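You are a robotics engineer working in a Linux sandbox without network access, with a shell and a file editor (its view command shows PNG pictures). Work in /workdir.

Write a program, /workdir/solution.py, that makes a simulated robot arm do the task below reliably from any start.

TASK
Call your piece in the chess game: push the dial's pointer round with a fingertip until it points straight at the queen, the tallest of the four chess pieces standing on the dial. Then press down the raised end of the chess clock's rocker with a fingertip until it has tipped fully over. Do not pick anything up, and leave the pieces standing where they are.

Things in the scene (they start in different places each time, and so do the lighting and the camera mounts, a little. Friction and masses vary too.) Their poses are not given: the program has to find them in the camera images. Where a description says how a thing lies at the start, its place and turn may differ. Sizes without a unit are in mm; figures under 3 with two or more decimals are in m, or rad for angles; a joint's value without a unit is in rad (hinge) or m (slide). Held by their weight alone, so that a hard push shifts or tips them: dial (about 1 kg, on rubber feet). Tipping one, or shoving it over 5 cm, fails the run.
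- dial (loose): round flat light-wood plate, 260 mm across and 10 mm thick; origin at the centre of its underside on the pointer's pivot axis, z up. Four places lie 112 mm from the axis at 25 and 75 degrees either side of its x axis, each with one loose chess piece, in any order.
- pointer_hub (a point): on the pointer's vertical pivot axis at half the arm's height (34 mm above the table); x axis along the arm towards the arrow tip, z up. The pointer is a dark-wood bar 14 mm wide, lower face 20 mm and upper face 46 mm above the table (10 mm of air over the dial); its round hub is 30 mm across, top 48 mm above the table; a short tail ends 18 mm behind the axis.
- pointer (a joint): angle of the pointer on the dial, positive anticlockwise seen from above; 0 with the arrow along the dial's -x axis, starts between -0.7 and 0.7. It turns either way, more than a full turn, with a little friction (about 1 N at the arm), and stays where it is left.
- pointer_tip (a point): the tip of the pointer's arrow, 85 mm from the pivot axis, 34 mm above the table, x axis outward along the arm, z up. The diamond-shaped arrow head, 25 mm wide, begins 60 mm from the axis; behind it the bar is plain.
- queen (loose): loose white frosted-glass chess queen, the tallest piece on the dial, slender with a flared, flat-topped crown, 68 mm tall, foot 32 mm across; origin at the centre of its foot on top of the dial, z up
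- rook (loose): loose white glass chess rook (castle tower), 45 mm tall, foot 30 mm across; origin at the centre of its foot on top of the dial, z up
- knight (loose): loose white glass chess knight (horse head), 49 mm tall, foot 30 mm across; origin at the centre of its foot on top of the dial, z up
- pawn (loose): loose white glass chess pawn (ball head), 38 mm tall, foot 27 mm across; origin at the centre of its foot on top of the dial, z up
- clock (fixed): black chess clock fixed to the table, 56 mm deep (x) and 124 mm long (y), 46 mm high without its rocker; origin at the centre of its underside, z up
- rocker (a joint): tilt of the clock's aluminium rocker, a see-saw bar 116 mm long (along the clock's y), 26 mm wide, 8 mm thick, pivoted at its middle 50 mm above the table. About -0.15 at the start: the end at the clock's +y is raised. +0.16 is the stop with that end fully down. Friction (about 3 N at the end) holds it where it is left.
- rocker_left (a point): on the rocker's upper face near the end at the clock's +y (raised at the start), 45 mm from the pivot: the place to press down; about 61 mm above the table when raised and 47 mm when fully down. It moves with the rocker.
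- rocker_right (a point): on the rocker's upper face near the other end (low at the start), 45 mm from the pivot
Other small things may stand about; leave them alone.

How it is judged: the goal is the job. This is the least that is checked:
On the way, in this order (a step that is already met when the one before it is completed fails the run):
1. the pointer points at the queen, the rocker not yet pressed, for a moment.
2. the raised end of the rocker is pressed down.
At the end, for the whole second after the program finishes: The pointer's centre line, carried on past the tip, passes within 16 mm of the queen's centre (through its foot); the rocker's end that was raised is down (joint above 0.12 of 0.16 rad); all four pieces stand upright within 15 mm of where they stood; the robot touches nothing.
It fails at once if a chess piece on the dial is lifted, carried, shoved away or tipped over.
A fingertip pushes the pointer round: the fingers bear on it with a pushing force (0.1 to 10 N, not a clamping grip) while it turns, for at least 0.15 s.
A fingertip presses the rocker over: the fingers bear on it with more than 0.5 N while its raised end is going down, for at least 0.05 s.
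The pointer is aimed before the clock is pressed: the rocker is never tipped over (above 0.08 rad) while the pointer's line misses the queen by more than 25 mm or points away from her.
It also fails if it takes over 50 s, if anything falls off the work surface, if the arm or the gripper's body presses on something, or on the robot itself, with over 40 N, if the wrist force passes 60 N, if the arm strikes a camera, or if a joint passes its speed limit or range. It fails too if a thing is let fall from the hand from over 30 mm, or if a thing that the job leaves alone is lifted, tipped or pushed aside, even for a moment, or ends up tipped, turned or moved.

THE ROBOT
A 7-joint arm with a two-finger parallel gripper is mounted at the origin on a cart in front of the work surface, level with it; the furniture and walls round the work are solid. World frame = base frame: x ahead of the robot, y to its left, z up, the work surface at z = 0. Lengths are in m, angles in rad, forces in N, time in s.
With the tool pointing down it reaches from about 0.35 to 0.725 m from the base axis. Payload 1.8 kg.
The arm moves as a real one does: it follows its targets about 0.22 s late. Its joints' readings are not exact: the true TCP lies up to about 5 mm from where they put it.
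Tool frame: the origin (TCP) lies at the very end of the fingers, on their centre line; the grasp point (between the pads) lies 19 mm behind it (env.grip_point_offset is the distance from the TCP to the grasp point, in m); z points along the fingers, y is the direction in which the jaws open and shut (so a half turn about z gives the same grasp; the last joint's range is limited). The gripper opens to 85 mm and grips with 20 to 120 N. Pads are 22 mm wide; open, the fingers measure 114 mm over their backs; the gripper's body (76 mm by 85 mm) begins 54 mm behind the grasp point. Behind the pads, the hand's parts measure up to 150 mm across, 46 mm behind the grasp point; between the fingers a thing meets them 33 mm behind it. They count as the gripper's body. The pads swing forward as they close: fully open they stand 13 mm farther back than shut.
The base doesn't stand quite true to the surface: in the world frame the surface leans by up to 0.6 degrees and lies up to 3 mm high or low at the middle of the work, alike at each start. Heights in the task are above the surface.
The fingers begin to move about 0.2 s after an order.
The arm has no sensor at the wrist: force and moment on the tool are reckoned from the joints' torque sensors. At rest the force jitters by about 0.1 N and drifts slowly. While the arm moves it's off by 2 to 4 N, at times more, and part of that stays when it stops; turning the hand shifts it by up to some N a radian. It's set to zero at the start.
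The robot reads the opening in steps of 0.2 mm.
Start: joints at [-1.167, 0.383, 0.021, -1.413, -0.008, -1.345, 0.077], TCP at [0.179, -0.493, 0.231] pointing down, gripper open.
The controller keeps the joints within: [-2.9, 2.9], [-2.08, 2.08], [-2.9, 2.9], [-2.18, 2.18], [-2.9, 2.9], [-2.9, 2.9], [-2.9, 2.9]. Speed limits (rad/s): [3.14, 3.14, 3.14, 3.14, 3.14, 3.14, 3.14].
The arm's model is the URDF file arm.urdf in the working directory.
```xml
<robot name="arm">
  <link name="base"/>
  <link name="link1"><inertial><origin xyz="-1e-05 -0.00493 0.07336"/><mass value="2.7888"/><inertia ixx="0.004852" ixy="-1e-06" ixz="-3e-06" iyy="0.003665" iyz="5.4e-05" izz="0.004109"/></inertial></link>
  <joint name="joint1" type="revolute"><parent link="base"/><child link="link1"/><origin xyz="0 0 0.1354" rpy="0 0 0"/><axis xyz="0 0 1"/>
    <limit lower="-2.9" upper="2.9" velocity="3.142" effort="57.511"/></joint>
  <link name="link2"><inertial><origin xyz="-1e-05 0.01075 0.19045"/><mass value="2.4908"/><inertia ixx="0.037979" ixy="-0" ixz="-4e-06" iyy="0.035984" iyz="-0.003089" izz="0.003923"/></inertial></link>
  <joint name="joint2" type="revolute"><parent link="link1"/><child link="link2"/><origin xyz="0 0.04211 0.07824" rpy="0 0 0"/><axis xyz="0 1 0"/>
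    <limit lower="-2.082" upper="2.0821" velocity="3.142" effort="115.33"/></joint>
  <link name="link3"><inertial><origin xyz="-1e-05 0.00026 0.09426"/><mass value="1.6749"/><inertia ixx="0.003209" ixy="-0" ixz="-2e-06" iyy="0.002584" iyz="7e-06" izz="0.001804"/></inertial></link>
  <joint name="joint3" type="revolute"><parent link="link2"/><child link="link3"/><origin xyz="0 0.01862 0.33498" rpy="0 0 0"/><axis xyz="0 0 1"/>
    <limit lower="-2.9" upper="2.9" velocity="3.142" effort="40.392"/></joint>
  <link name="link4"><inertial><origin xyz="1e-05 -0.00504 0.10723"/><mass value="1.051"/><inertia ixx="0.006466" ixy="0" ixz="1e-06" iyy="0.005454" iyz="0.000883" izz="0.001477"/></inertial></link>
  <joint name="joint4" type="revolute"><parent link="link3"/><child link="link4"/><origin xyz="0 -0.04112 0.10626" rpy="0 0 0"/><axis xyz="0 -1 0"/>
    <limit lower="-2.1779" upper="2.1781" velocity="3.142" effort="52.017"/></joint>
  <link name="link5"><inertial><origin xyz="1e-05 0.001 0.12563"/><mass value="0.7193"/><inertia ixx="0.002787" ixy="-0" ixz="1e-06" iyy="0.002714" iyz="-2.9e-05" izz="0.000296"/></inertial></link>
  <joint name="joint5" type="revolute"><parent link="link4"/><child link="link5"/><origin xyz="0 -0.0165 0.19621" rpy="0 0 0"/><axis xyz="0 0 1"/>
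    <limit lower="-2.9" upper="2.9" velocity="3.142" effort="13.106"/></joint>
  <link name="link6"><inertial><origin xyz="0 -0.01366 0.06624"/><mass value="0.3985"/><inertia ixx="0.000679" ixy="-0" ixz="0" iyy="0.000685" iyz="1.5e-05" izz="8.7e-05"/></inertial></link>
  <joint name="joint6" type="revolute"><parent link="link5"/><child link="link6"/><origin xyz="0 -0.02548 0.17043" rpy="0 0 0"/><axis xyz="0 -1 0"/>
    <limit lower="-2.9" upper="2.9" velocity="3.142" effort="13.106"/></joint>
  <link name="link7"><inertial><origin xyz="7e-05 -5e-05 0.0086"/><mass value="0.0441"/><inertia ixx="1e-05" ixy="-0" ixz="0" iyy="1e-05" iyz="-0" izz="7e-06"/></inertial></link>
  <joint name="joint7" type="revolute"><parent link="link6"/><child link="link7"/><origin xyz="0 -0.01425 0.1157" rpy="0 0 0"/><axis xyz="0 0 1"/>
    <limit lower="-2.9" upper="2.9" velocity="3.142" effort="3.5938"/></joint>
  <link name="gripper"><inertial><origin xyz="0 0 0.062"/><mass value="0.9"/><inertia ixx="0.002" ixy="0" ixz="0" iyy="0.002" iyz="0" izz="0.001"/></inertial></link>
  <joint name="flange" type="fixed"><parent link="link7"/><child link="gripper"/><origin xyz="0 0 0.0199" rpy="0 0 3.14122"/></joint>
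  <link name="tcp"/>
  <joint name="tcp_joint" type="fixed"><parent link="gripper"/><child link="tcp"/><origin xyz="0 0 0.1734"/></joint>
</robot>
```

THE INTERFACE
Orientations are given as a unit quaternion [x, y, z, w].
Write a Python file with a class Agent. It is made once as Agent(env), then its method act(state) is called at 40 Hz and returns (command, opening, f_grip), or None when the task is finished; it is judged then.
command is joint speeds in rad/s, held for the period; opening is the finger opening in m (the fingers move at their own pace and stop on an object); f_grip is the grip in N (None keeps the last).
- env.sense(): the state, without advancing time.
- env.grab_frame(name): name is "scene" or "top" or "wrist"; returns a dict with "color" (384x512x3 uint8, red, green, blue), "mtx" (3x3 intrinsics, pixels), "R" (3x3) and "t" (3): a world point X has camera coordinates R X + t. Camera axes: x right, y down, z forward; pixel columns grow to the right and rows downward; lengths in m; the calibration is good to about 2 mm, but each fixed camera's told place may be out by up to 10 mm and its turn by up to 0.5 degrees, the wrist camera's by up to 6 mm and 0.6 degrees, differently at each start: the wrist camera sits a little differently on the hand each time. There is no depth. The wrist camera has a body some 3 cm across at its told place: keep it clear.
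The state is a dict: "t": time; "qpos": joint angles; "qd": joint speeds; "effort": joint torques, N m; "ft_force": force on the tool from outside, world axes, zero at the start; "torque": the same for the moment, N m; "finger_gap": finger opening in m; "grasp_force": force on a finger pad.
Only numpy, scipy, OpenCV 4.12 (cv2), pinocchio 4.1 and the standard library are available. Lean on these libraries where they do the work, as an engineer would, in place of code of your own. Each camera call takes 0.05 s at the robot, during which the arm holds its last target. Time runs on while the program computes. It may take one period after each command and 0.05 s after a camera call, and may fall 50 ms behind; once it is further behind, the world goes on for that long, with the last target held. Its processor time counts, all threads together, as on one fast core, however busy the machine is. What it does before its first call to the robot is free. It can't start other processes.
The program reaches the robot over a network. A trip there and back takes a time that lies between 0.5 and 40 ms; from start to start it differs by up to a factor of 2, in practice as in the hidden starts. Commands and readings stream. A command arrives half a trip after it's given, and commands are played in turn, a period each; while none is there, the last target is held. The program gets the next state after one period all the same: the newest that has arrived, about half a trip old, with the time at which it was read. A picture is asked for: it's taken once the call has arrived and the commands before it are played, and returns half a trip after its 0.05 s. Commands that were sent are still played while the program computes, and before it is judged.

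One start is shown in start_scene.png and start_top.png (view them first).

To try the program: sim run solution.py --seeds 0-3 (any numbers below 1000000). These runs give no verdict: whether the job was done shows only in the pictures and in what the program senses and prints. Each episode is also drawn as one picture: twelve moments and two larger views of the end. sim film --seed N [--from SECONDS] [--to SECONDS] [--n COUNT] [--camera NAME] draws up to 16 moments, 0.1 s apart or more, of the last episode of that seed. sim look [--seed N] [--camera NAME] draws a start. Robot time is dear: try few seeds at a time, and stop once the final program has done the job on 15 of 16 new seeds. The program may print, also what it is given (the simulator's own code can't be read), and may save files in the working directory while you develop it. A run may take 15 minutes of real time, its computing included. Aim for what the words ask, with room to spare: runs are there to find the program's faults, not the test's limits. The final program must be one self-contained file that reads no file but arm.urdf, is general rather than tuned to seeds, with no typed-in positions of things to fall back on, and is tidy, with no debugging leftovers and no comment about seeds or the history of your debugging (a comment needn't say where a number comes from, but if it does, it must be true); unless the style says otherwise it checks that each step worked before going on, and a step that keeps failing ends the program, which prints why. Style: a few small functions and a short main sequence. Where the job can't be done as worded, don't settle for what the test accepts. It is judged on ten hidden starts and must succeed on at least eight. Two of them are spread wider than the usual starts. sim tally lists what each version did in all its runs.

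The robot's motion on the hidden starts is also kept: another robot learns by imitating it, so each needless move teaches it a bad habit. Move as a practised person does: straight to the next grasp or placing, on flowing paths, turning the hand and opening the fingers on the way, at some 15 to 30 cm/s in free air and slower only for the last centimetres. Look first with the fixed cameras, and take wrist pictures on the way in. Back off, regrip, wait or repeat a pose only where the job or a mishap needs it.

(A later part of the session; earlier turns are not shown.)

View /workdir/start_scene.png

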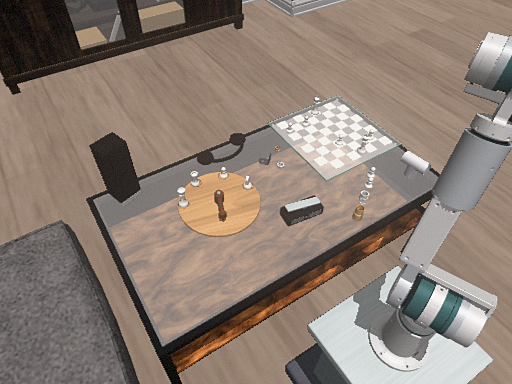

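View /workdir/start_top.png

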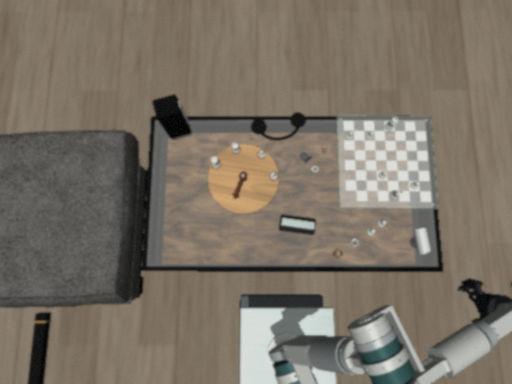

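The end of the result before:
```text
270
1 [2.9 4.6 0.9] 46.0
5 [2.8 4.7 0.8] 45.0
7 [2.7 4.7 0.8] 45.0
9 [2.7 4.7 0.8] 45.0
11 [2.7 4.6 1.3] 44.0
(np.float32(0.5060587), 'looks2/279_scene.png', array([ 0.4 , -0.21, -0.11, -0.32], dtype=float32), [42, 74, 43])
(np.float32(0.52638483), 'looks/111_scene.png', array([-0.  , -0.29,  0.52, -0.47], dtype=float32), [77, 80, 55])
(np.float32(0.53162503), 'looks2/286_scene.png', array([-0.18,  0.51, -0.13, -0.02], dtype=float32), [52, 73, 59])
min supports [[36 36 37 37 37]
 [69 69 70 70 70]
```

```bash
cd /workdir; md5sum solution.py; sim run solution.py --seeds 4000-4007 | grep -v "drawn\|printed"
```

```text
449745d4b84d182186fd7a15dff864cd  solution.py
seed 4000: ran (11.51 s)
  peaks (forces smoothed over 0.04 s; joint_speed as a share of its limit): {'wrist_N': 14.76, 'joint_speed': 0.17}
    Done: the pointer's line passes 4.0 mm from the queen, and the clock is pressed.
seed 4001: ran (12.31 s)
  peaks (forces smoothed over 0.04 s; joint_speed as a share of its limit): {'wrist_N': 14.63, 'joint_speed': 0.29}
    Done: the pointer's line passes 1.0 mm from the queen, and the clock is pressed.
seed 4002: ran (12.76 s)
  peaks (forces smoothed over 0.04 s; joint_speed as a share of its limit): {'wrist_N': 13.89, 'joint_speed': 0.25}
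    Done: the pointer's line passes 1.2 mm from the queen, and the clock is pressed.
seed 4003: ran (12.62 s)
  peaks (forces smoothed over 0.04 s; joint_speed as a share of its limit): {'wrist_N': 15.62, 'joint_speed': 0.29}
    Done: the pointer's line passes 0.2 mm from the queen, and the clock is pressed.
seed 4004: ran (13.71 s)
  peaks (forces smoothed over 0.04 s; joint_speed as a share of its limit): {'wrist_N': 13.19, 'joint_speed': 0.3}
    Done: the pointer's line passes 3.7 mm from the queen, and the clock is pressed.
seed 4005: ran (12.36 s)
  peaks (forces smoothed over 0.04 s; joint_speed as a share of its limit): {'wrist_N': 15.74, 'joint_speed': 0.19}
    Done: the pointer's line passes 3.8 mm from the queen, and the clock is pressed.
seed 4006: ran (11.29 s)
  peaks (forces smoothed over 0.04 s; joint_speed as a share of its limit): {'wrist_N': 12.21, 'joint_speed': 0.29}
    Done: the pointer's line passes 3.7 mm from the queen, and the clock is pressed.
seed 4007: ran (11.82 s)
  peaks (forces smoothed over 0.04 s; joint_speed as a share of its limit): {'wrist_N': 15.4, 'joint_speed': 0.21}
    Done: the pointer's line passes 3.8 mm from the queen, and the clock is pressed.
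8 run
```

```bash
cd /workdir; sim run solution.py --seeds 4008-4015 | grep -v "drawn\|printed"; sim tally | tail -4; python - <<'E'
import cv2,glob,numpy as np
T=[];W=[]
for s in range(4000,4016):
    I=cv2.imread(glob.glob(f'pics/film_*_{s}.png')[0]); top=I[675:,600:]
    T.append(cv2.putText(cv2.resize(top[130:320,190:440],(500,380),interpolation=cv2.INTER_CUBIC),str(s),(5,22),0,.8,(0,0,255),2))
    W.append(cv2.putText(cv2.resize(I[675:,:600],(500,375)),str(s),(5,22),0,.8,(0,0,255),2))
for n,X in(('v',T),('w',W)): cv2.imwrite(f'dev/{n}.png',np.vstack([np.hstack(X[i:i+4]) for i in range(0,16,4)]))
E
```

View /workdir/dev/v.png

View /workdir/dev/w.png

```text
seed 4008: ran (12.14 s)
  peaks (forces smoothed over 0.04 s; joint_speed as a share of its limit): {'wrist_N': 18.42, 'joint_speed': 0.37}
    Done: the pointer's line passes 2.5 mm from the queen, and the clock is pressed.
seed 4009: ran (13.46 s)
  peaks (forces smoothed over 0.04 s; joint_speed as a share of its limit): {'wrist_N': 15.15, 'joint_speed': 0.37}
    Done: the pointer's line passes 1.3 mm from the queen, and the clock is pressed.
seed 4010: ran (11.68 s)
  peaks (forces smoothed over 0.04 s; joint_speed as a share of its limit): {'wrist_N': 16.15, 'joint_speed': 0.19}
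    Done: the pointer's line passes 3.0 mm from the queen, and the clock is pressed.
seed 4011: ran (11.38 s)
  peaks (forces smoothed over 0.04 s; joint_speed as a share of its limit): {'wrist_N': 16.62, 'joint_speed': 0.27}
    Done: the pointer's line passes 1.3 mm from the queen, and the clock is pressed.
seed 4012: ran (11.33 s)
  peaks (forces smoothed over 0.04 s; joint_speed as a share of its limit): {'wrist_N': 13.19, 'joint_speed': 0.2}
    Done: the pointer's line passes 0.6 mm from the queen, and the clock is pressed.
seed 4013: ran (12.26 s)
  peaks (forces smoothed over 0.04 s; joint_speed as a share of its limit): {'wrist_N': 12.49, 'joint_speed': 0.25}
    Done: the pointer's line passes 2.3 mm from the queen, and the clock is pressed.
seed 4014: ran (12.84 s)
  peaks (forces smoothed over 0.04 s; joint_speed as a share of its limit): {'wrist_N': 15.73, 'joint_speed': 0.29}
    Done: the pointer's line passes 2.5 mm from the queen, and the clock is pressed.
seed 4015: ran (12.63 s)
  peaks (forces smoothed over 0.04 s; joint_speed as a share of its limit): {'wrist_N': 18.86, 'joint_speed': 0.44}
    Done: the pointer's line passes 2.3 mm from the queen, and the clock is pressed.
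8 run
version 17, dev/logged.py: 1 runs, on seeds 3004; peak wrist force 18 N, highest fall 0 mm, largest shift of a thing to be left alone 0 mm
version 18, dev/logged.py: 1 runs, on seeds 3004; peak wrist force 16 N, highest fall 0 mm, largest shift of a thing to be left alone 0 mm
version 19, dev/inj2.py: 1 runs, on seeds 1002; peak wrist force 13 N, highest fall 0 mm, largest shift of a thing to be left alone 0 mm
version 20, solution.py as it stands: 16 runs, on seeds 4000-4015; peak wrist force 19 N, highest fall 0 mm, largest shift of a thing to be left alone 0 mm
```

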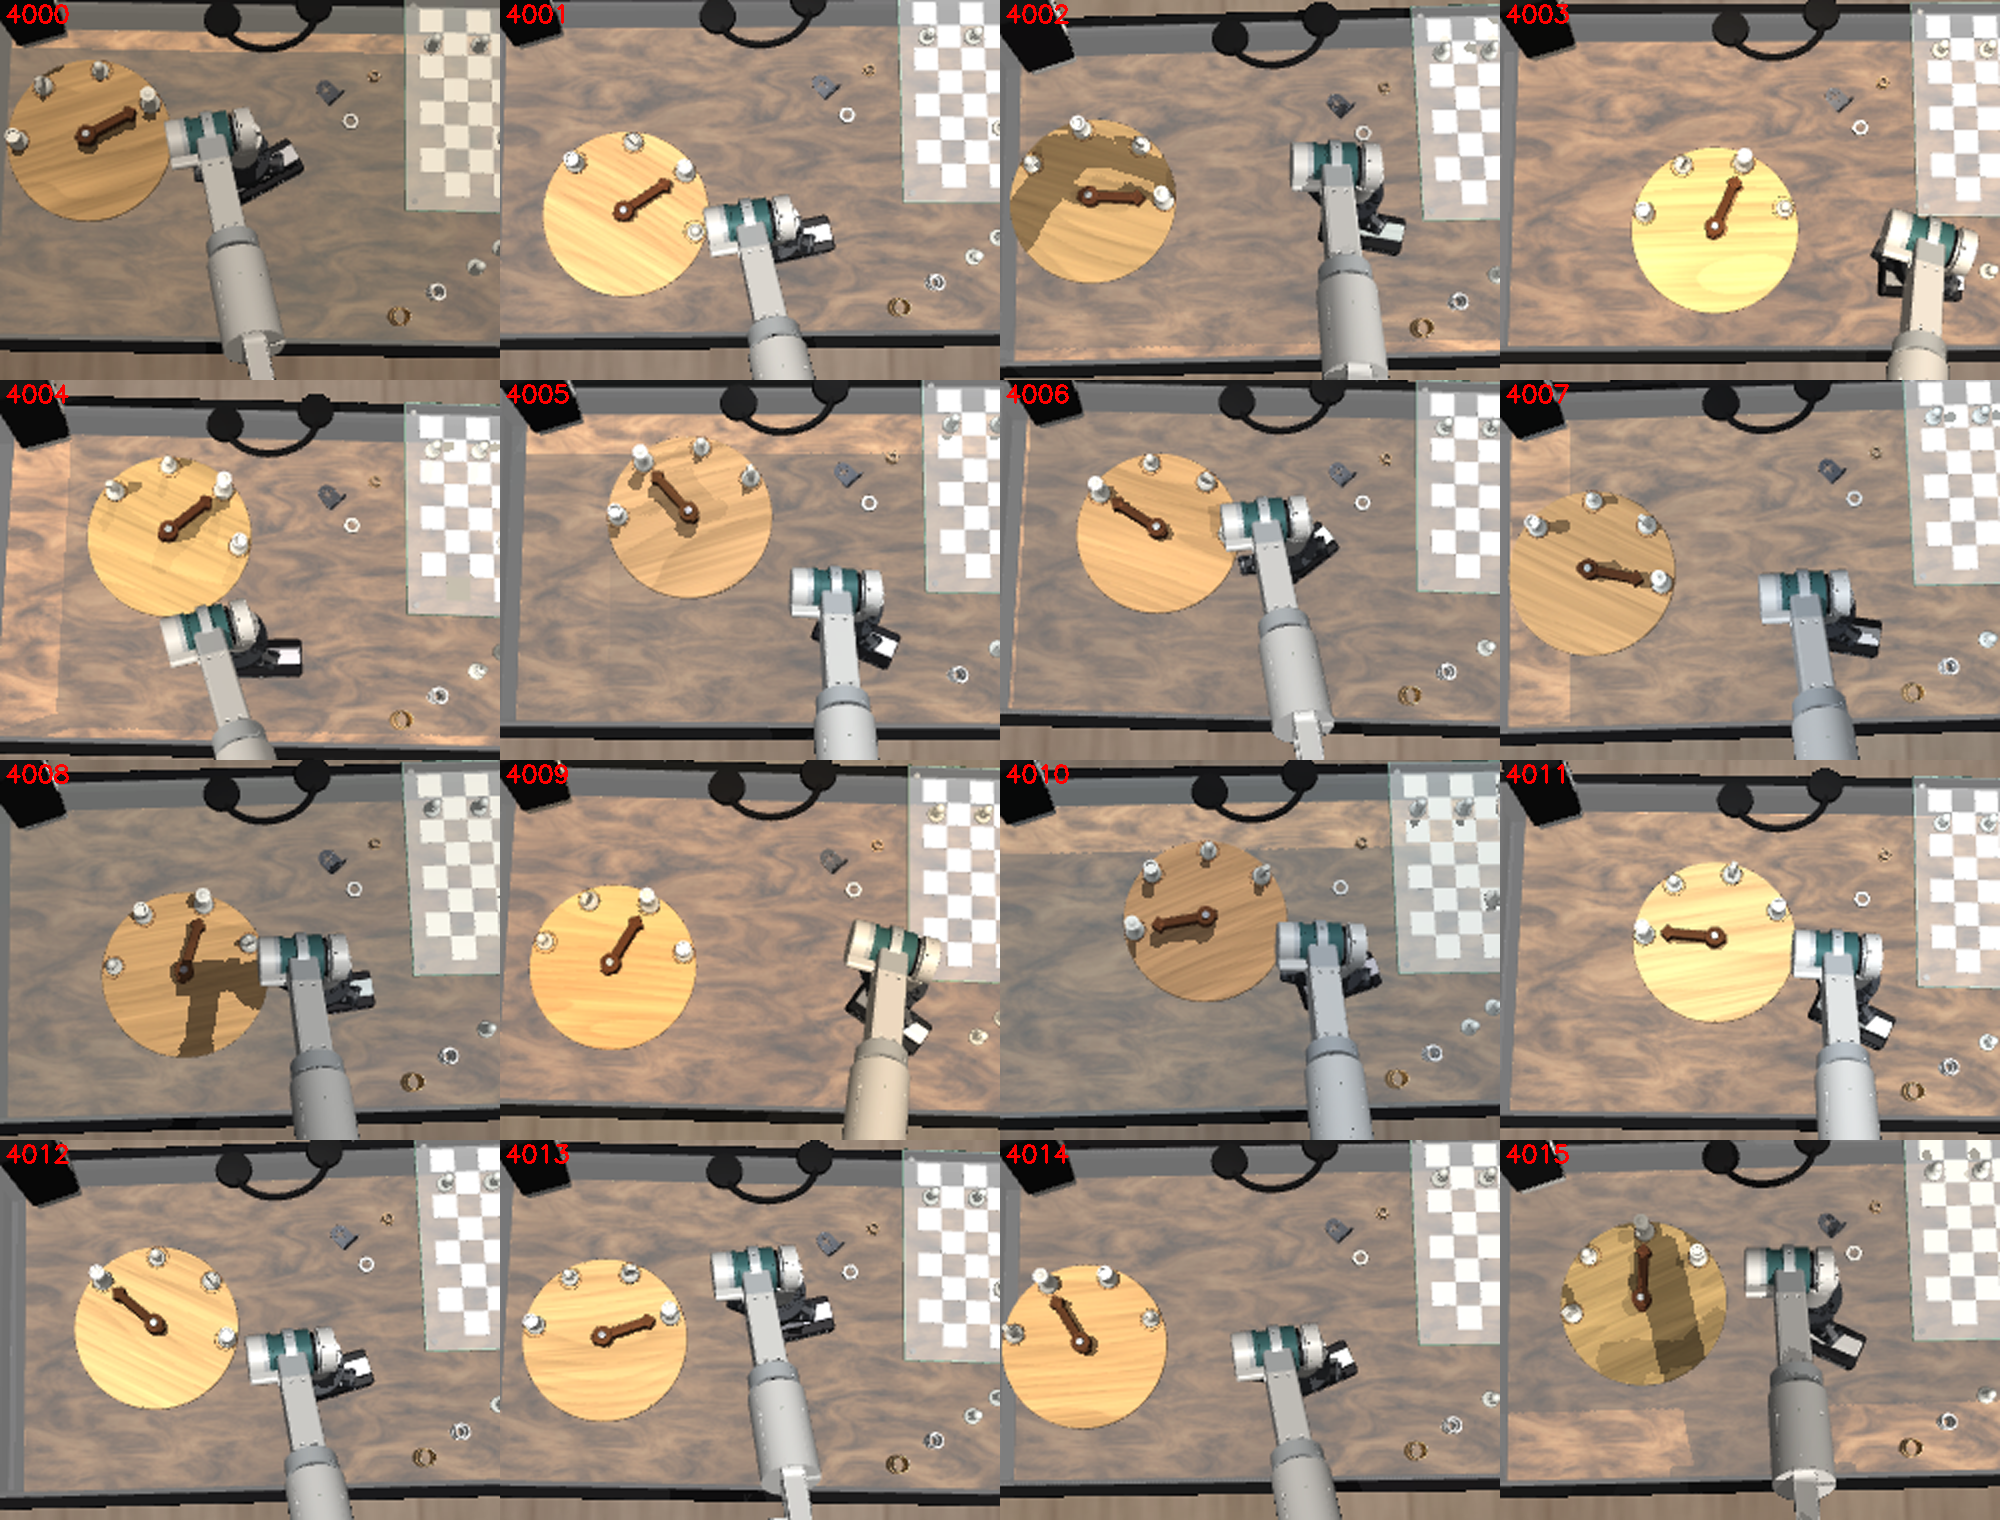

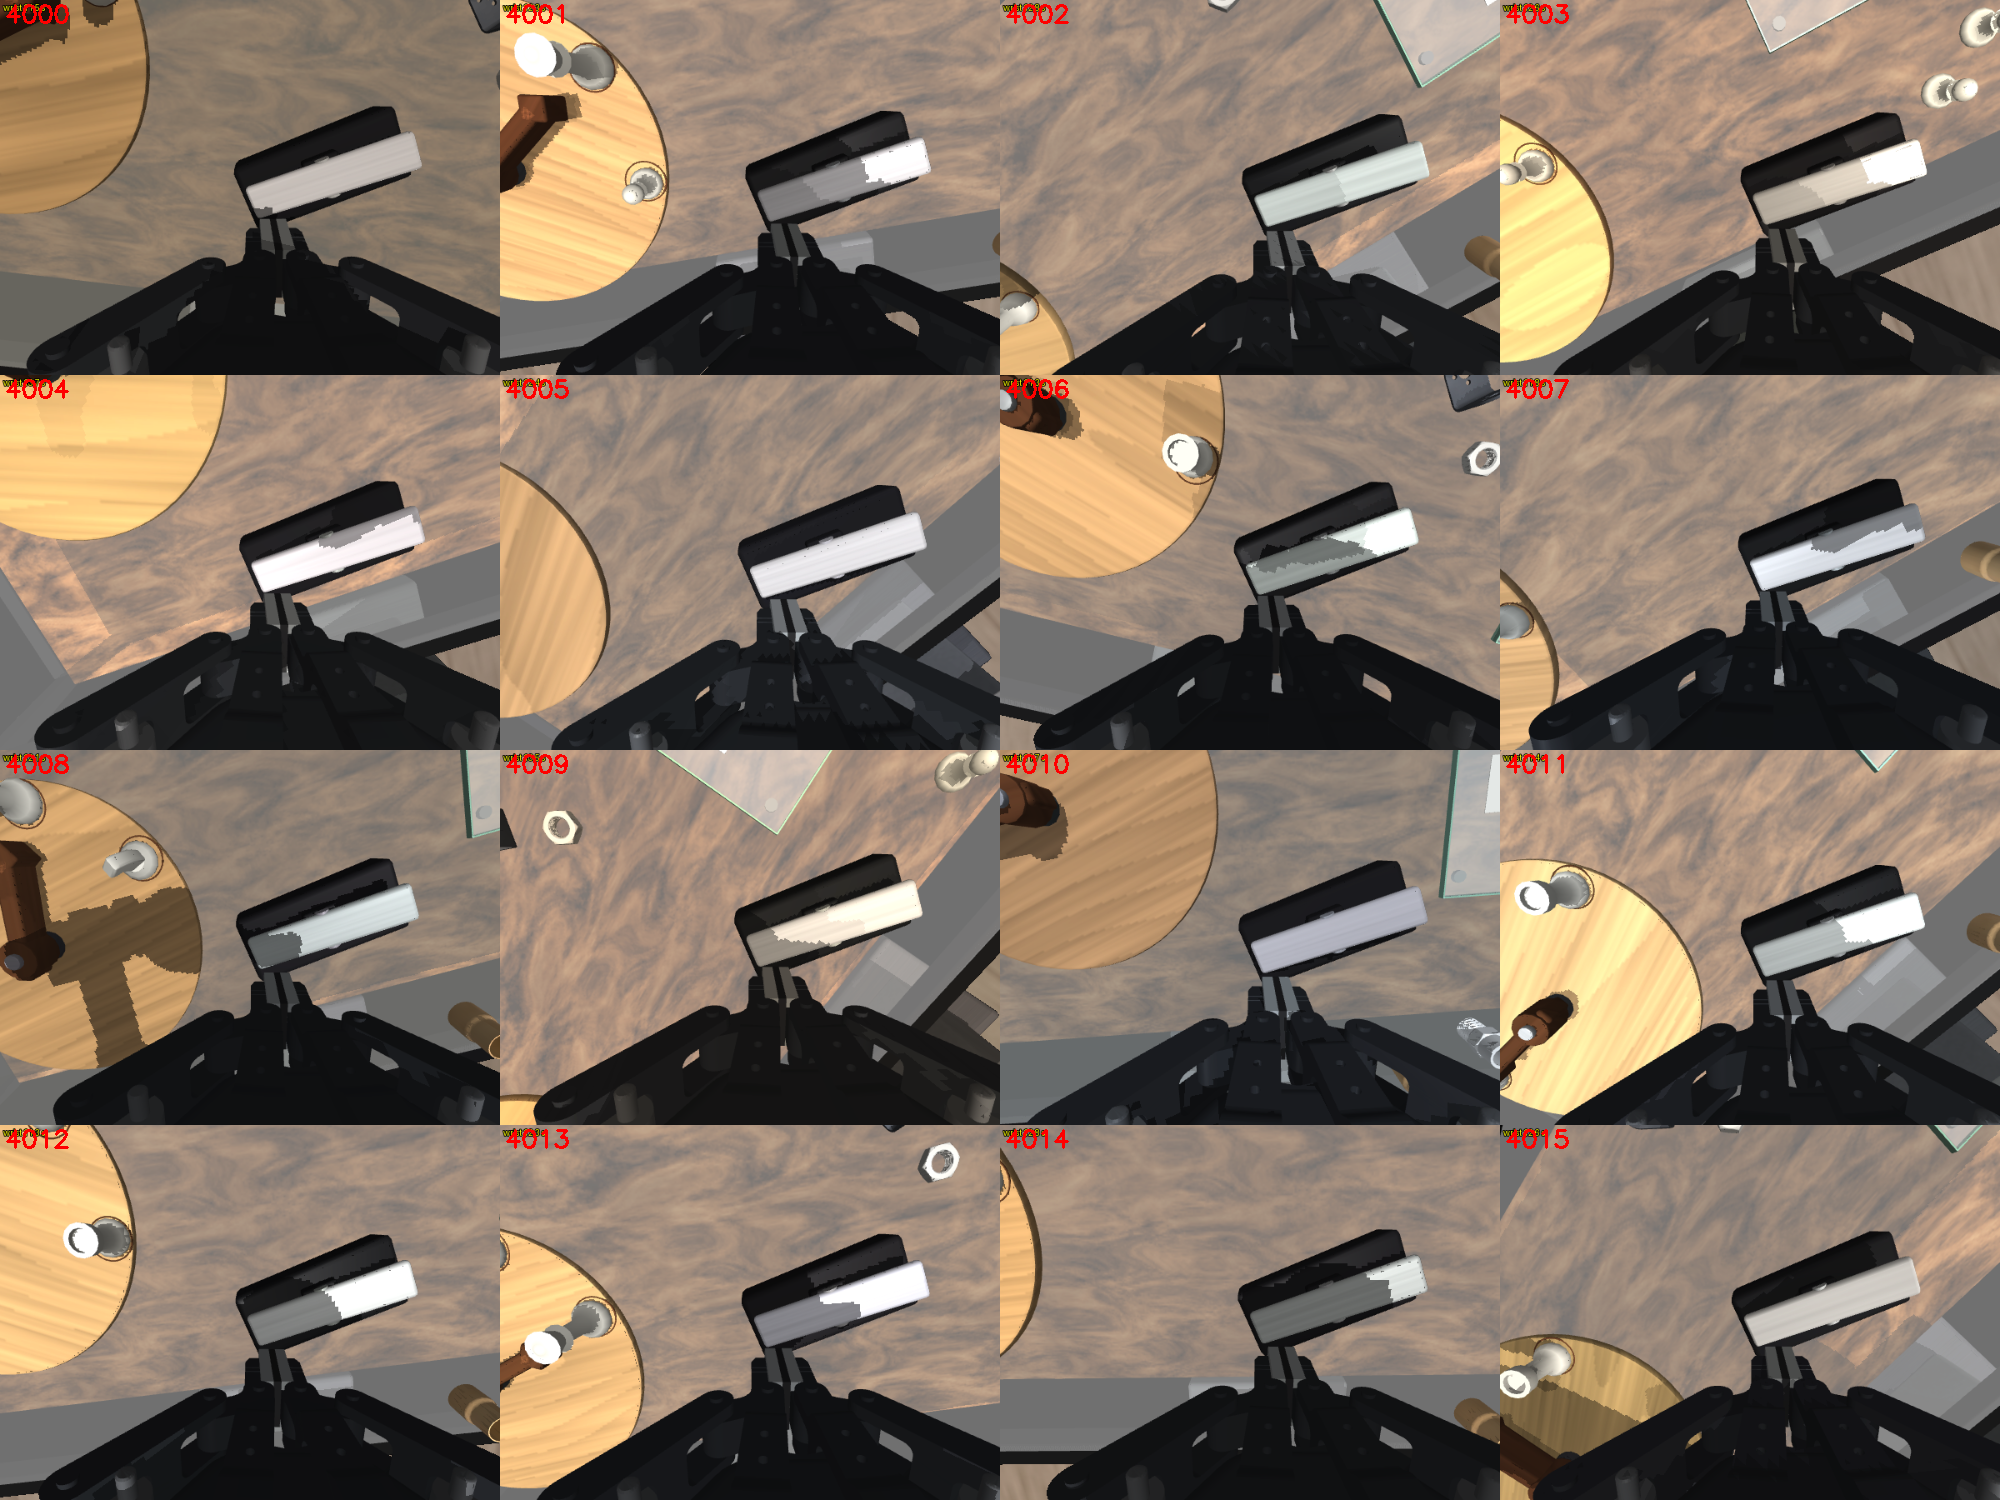

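```bash
cd /workdir; for s in $(seq 4000 4015); do p=$(sim film --seed $s --from 11 --to 11 --n 1 --camera scene | awk '{print $2}'); cp $p dev/end_$s.png; done; python - <<'E'
import cv2,numpy as np
T=[]
for s in range(4000,4016):
    I=cv2.imread(f'dev/end_{s}.png'); ys,xs=np.where(I.sum(2)>0); I=cv2.resize(I[:ys.max()+1,:xs.max()+1],(1024,768),interpolation=cv2.INTER_CUBIC)
    T.append(cv2.putText(cv2.resize(I[270:520,280:610],(500,380),interpolation=cv2.INTER_CUBIC),str(s),(5,22),0,.8,(0,0,255),2))
cv2.imwrite('dev/v.png',np.vstack([np.hstack(T[i:i+4]) for i in range(0,16,4)]))
E
md5sum solution.py; wc -l solution.py; grep -n "print\|open(" solution.py; sim tally | grep -vc "highest fall 0 mm, largest shift of a thing to be left alone 0 mm"
```

View /workdir/dev/v.png

```text
449745d4b84d182186fd7a15dff864cd  solution.py
616 solution.py
459:            print("Stopped:", reason)
469:        print(f"Done: the pointer's line passes {1000 * miss:.1f} mm from the queen, and the clock is pressed.")
1
```

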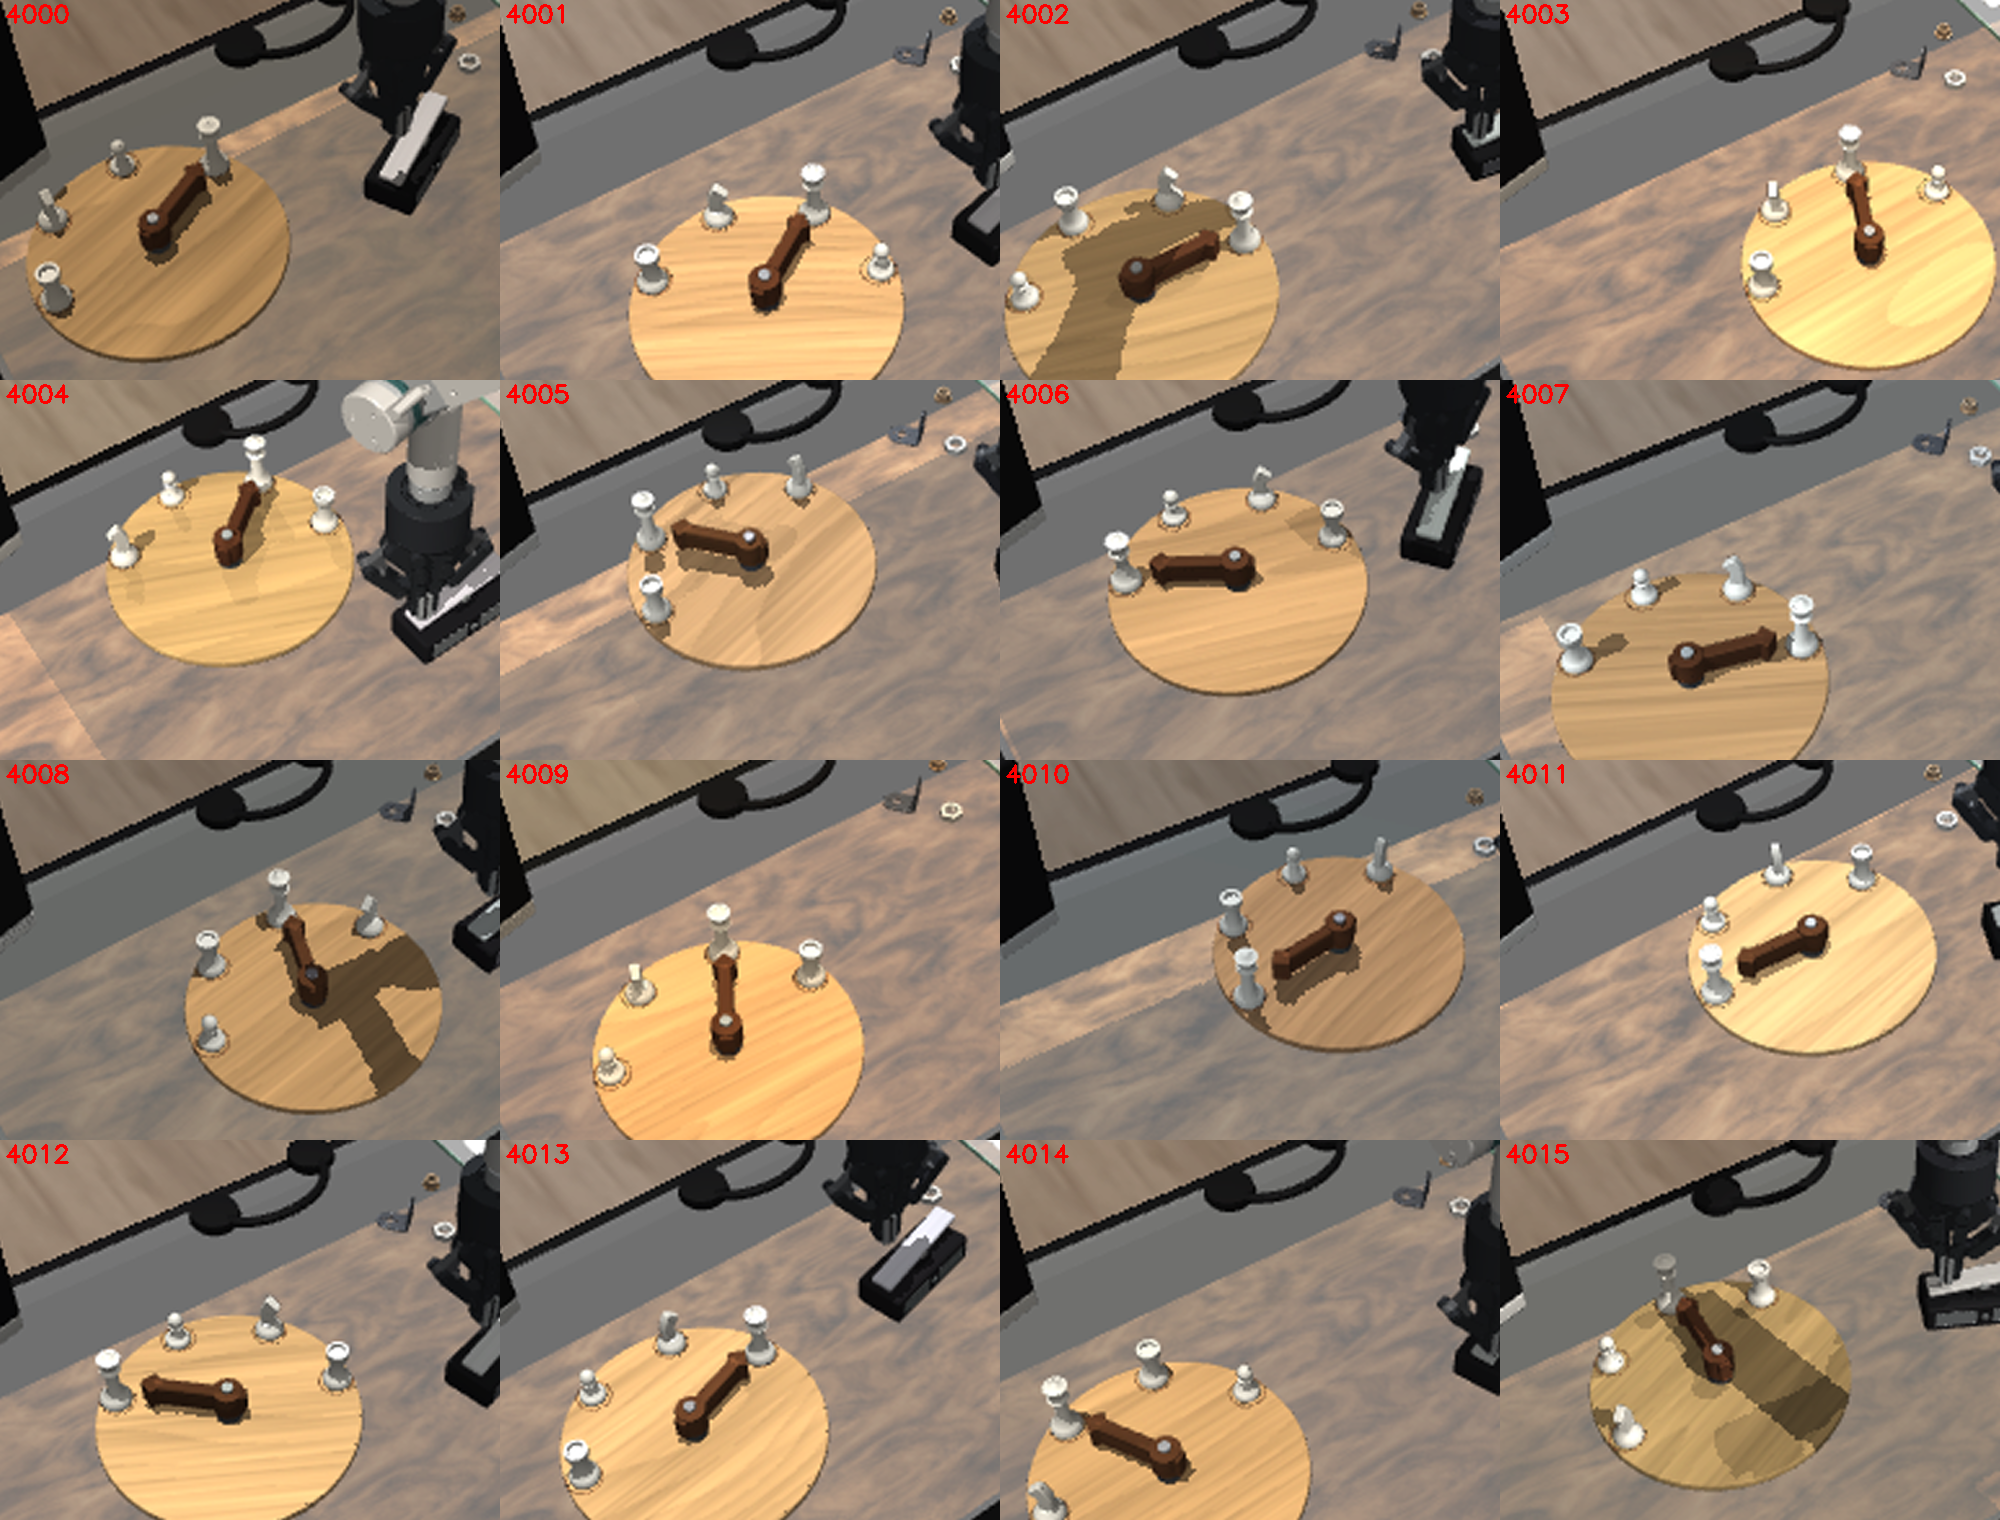

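```bash
cd /workdir; sim tally
```

```text
versions 1-8: 14 runs
version 9, dev/inj1.py: 1 runs, on seeds 5; peak wrist force 2 N, highest fall 0 mm, largest shift of a thing to be left alone 0 mm
version 10, dev/inj-1.py: 1 runs, on seeds 6; peak wrist force 24 N, highest fall 0 mm, largest shift of a thing to be left alone 0 mm
version 11, dev/inj1.py: 1 runs, on seeds 5; peak wrist force 24 N, highest fall 0 mm, largest shift of a thing to be left alone 0 mm
version 12, dev/logged.py: 4 runs, on seeds 1000-1003; peak wrist force 17 N, highest fall 0 mm, largest shift of a thing to be left alone 0 mm
version 13, dev/logged.py: 2 runs, on seeds 1000,1002; peak wrist force 17 N, highest fall 0 mm, largest shift of a thing to be left alone 0 mm
version 14, solution.py: 8 runs, on seeds 2000-2007; peak wrist force 30 N, highest fall 0 mm, largest shift of a thing to be left alone 0 mm
version 15, dev/logged.py: 1 runs, on seeds 2004; peak wrist force 30 N, highest fall 0 mm, largest shift of a thing to be left alone 0 mm
version 16, solution.py: 8 runs, on seeds 3000-3007; peak wrist force 18 N, highest fall 0 mm, largest shift of a thing to be left alone 0 mm
version 17, dev/logged.py: 1 runs, on seeds 3004; peak wrist force 18 N, highest fall 0 mm, largest shift of a thing to be left alone 0 mm
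version 18, dev/logged.py: 1 runs, on seeds 3004; peak wrist force 16 N, highest fall 0 mm, largest shift of a thing to be left alone 0 mm
version 19, dev/inj2.py: 1 runs, on seeds 1002; peak wrist force 13 N, highest fall 0 mm, largest shift of a thing to be left alone 0 mm
version 20, solution.py as it stands: 16 runs, on seeds 4000-4015; peak wrist force 19 N, highest fall 0 mm, largest shift of a thing to be left alone 0 mm
```

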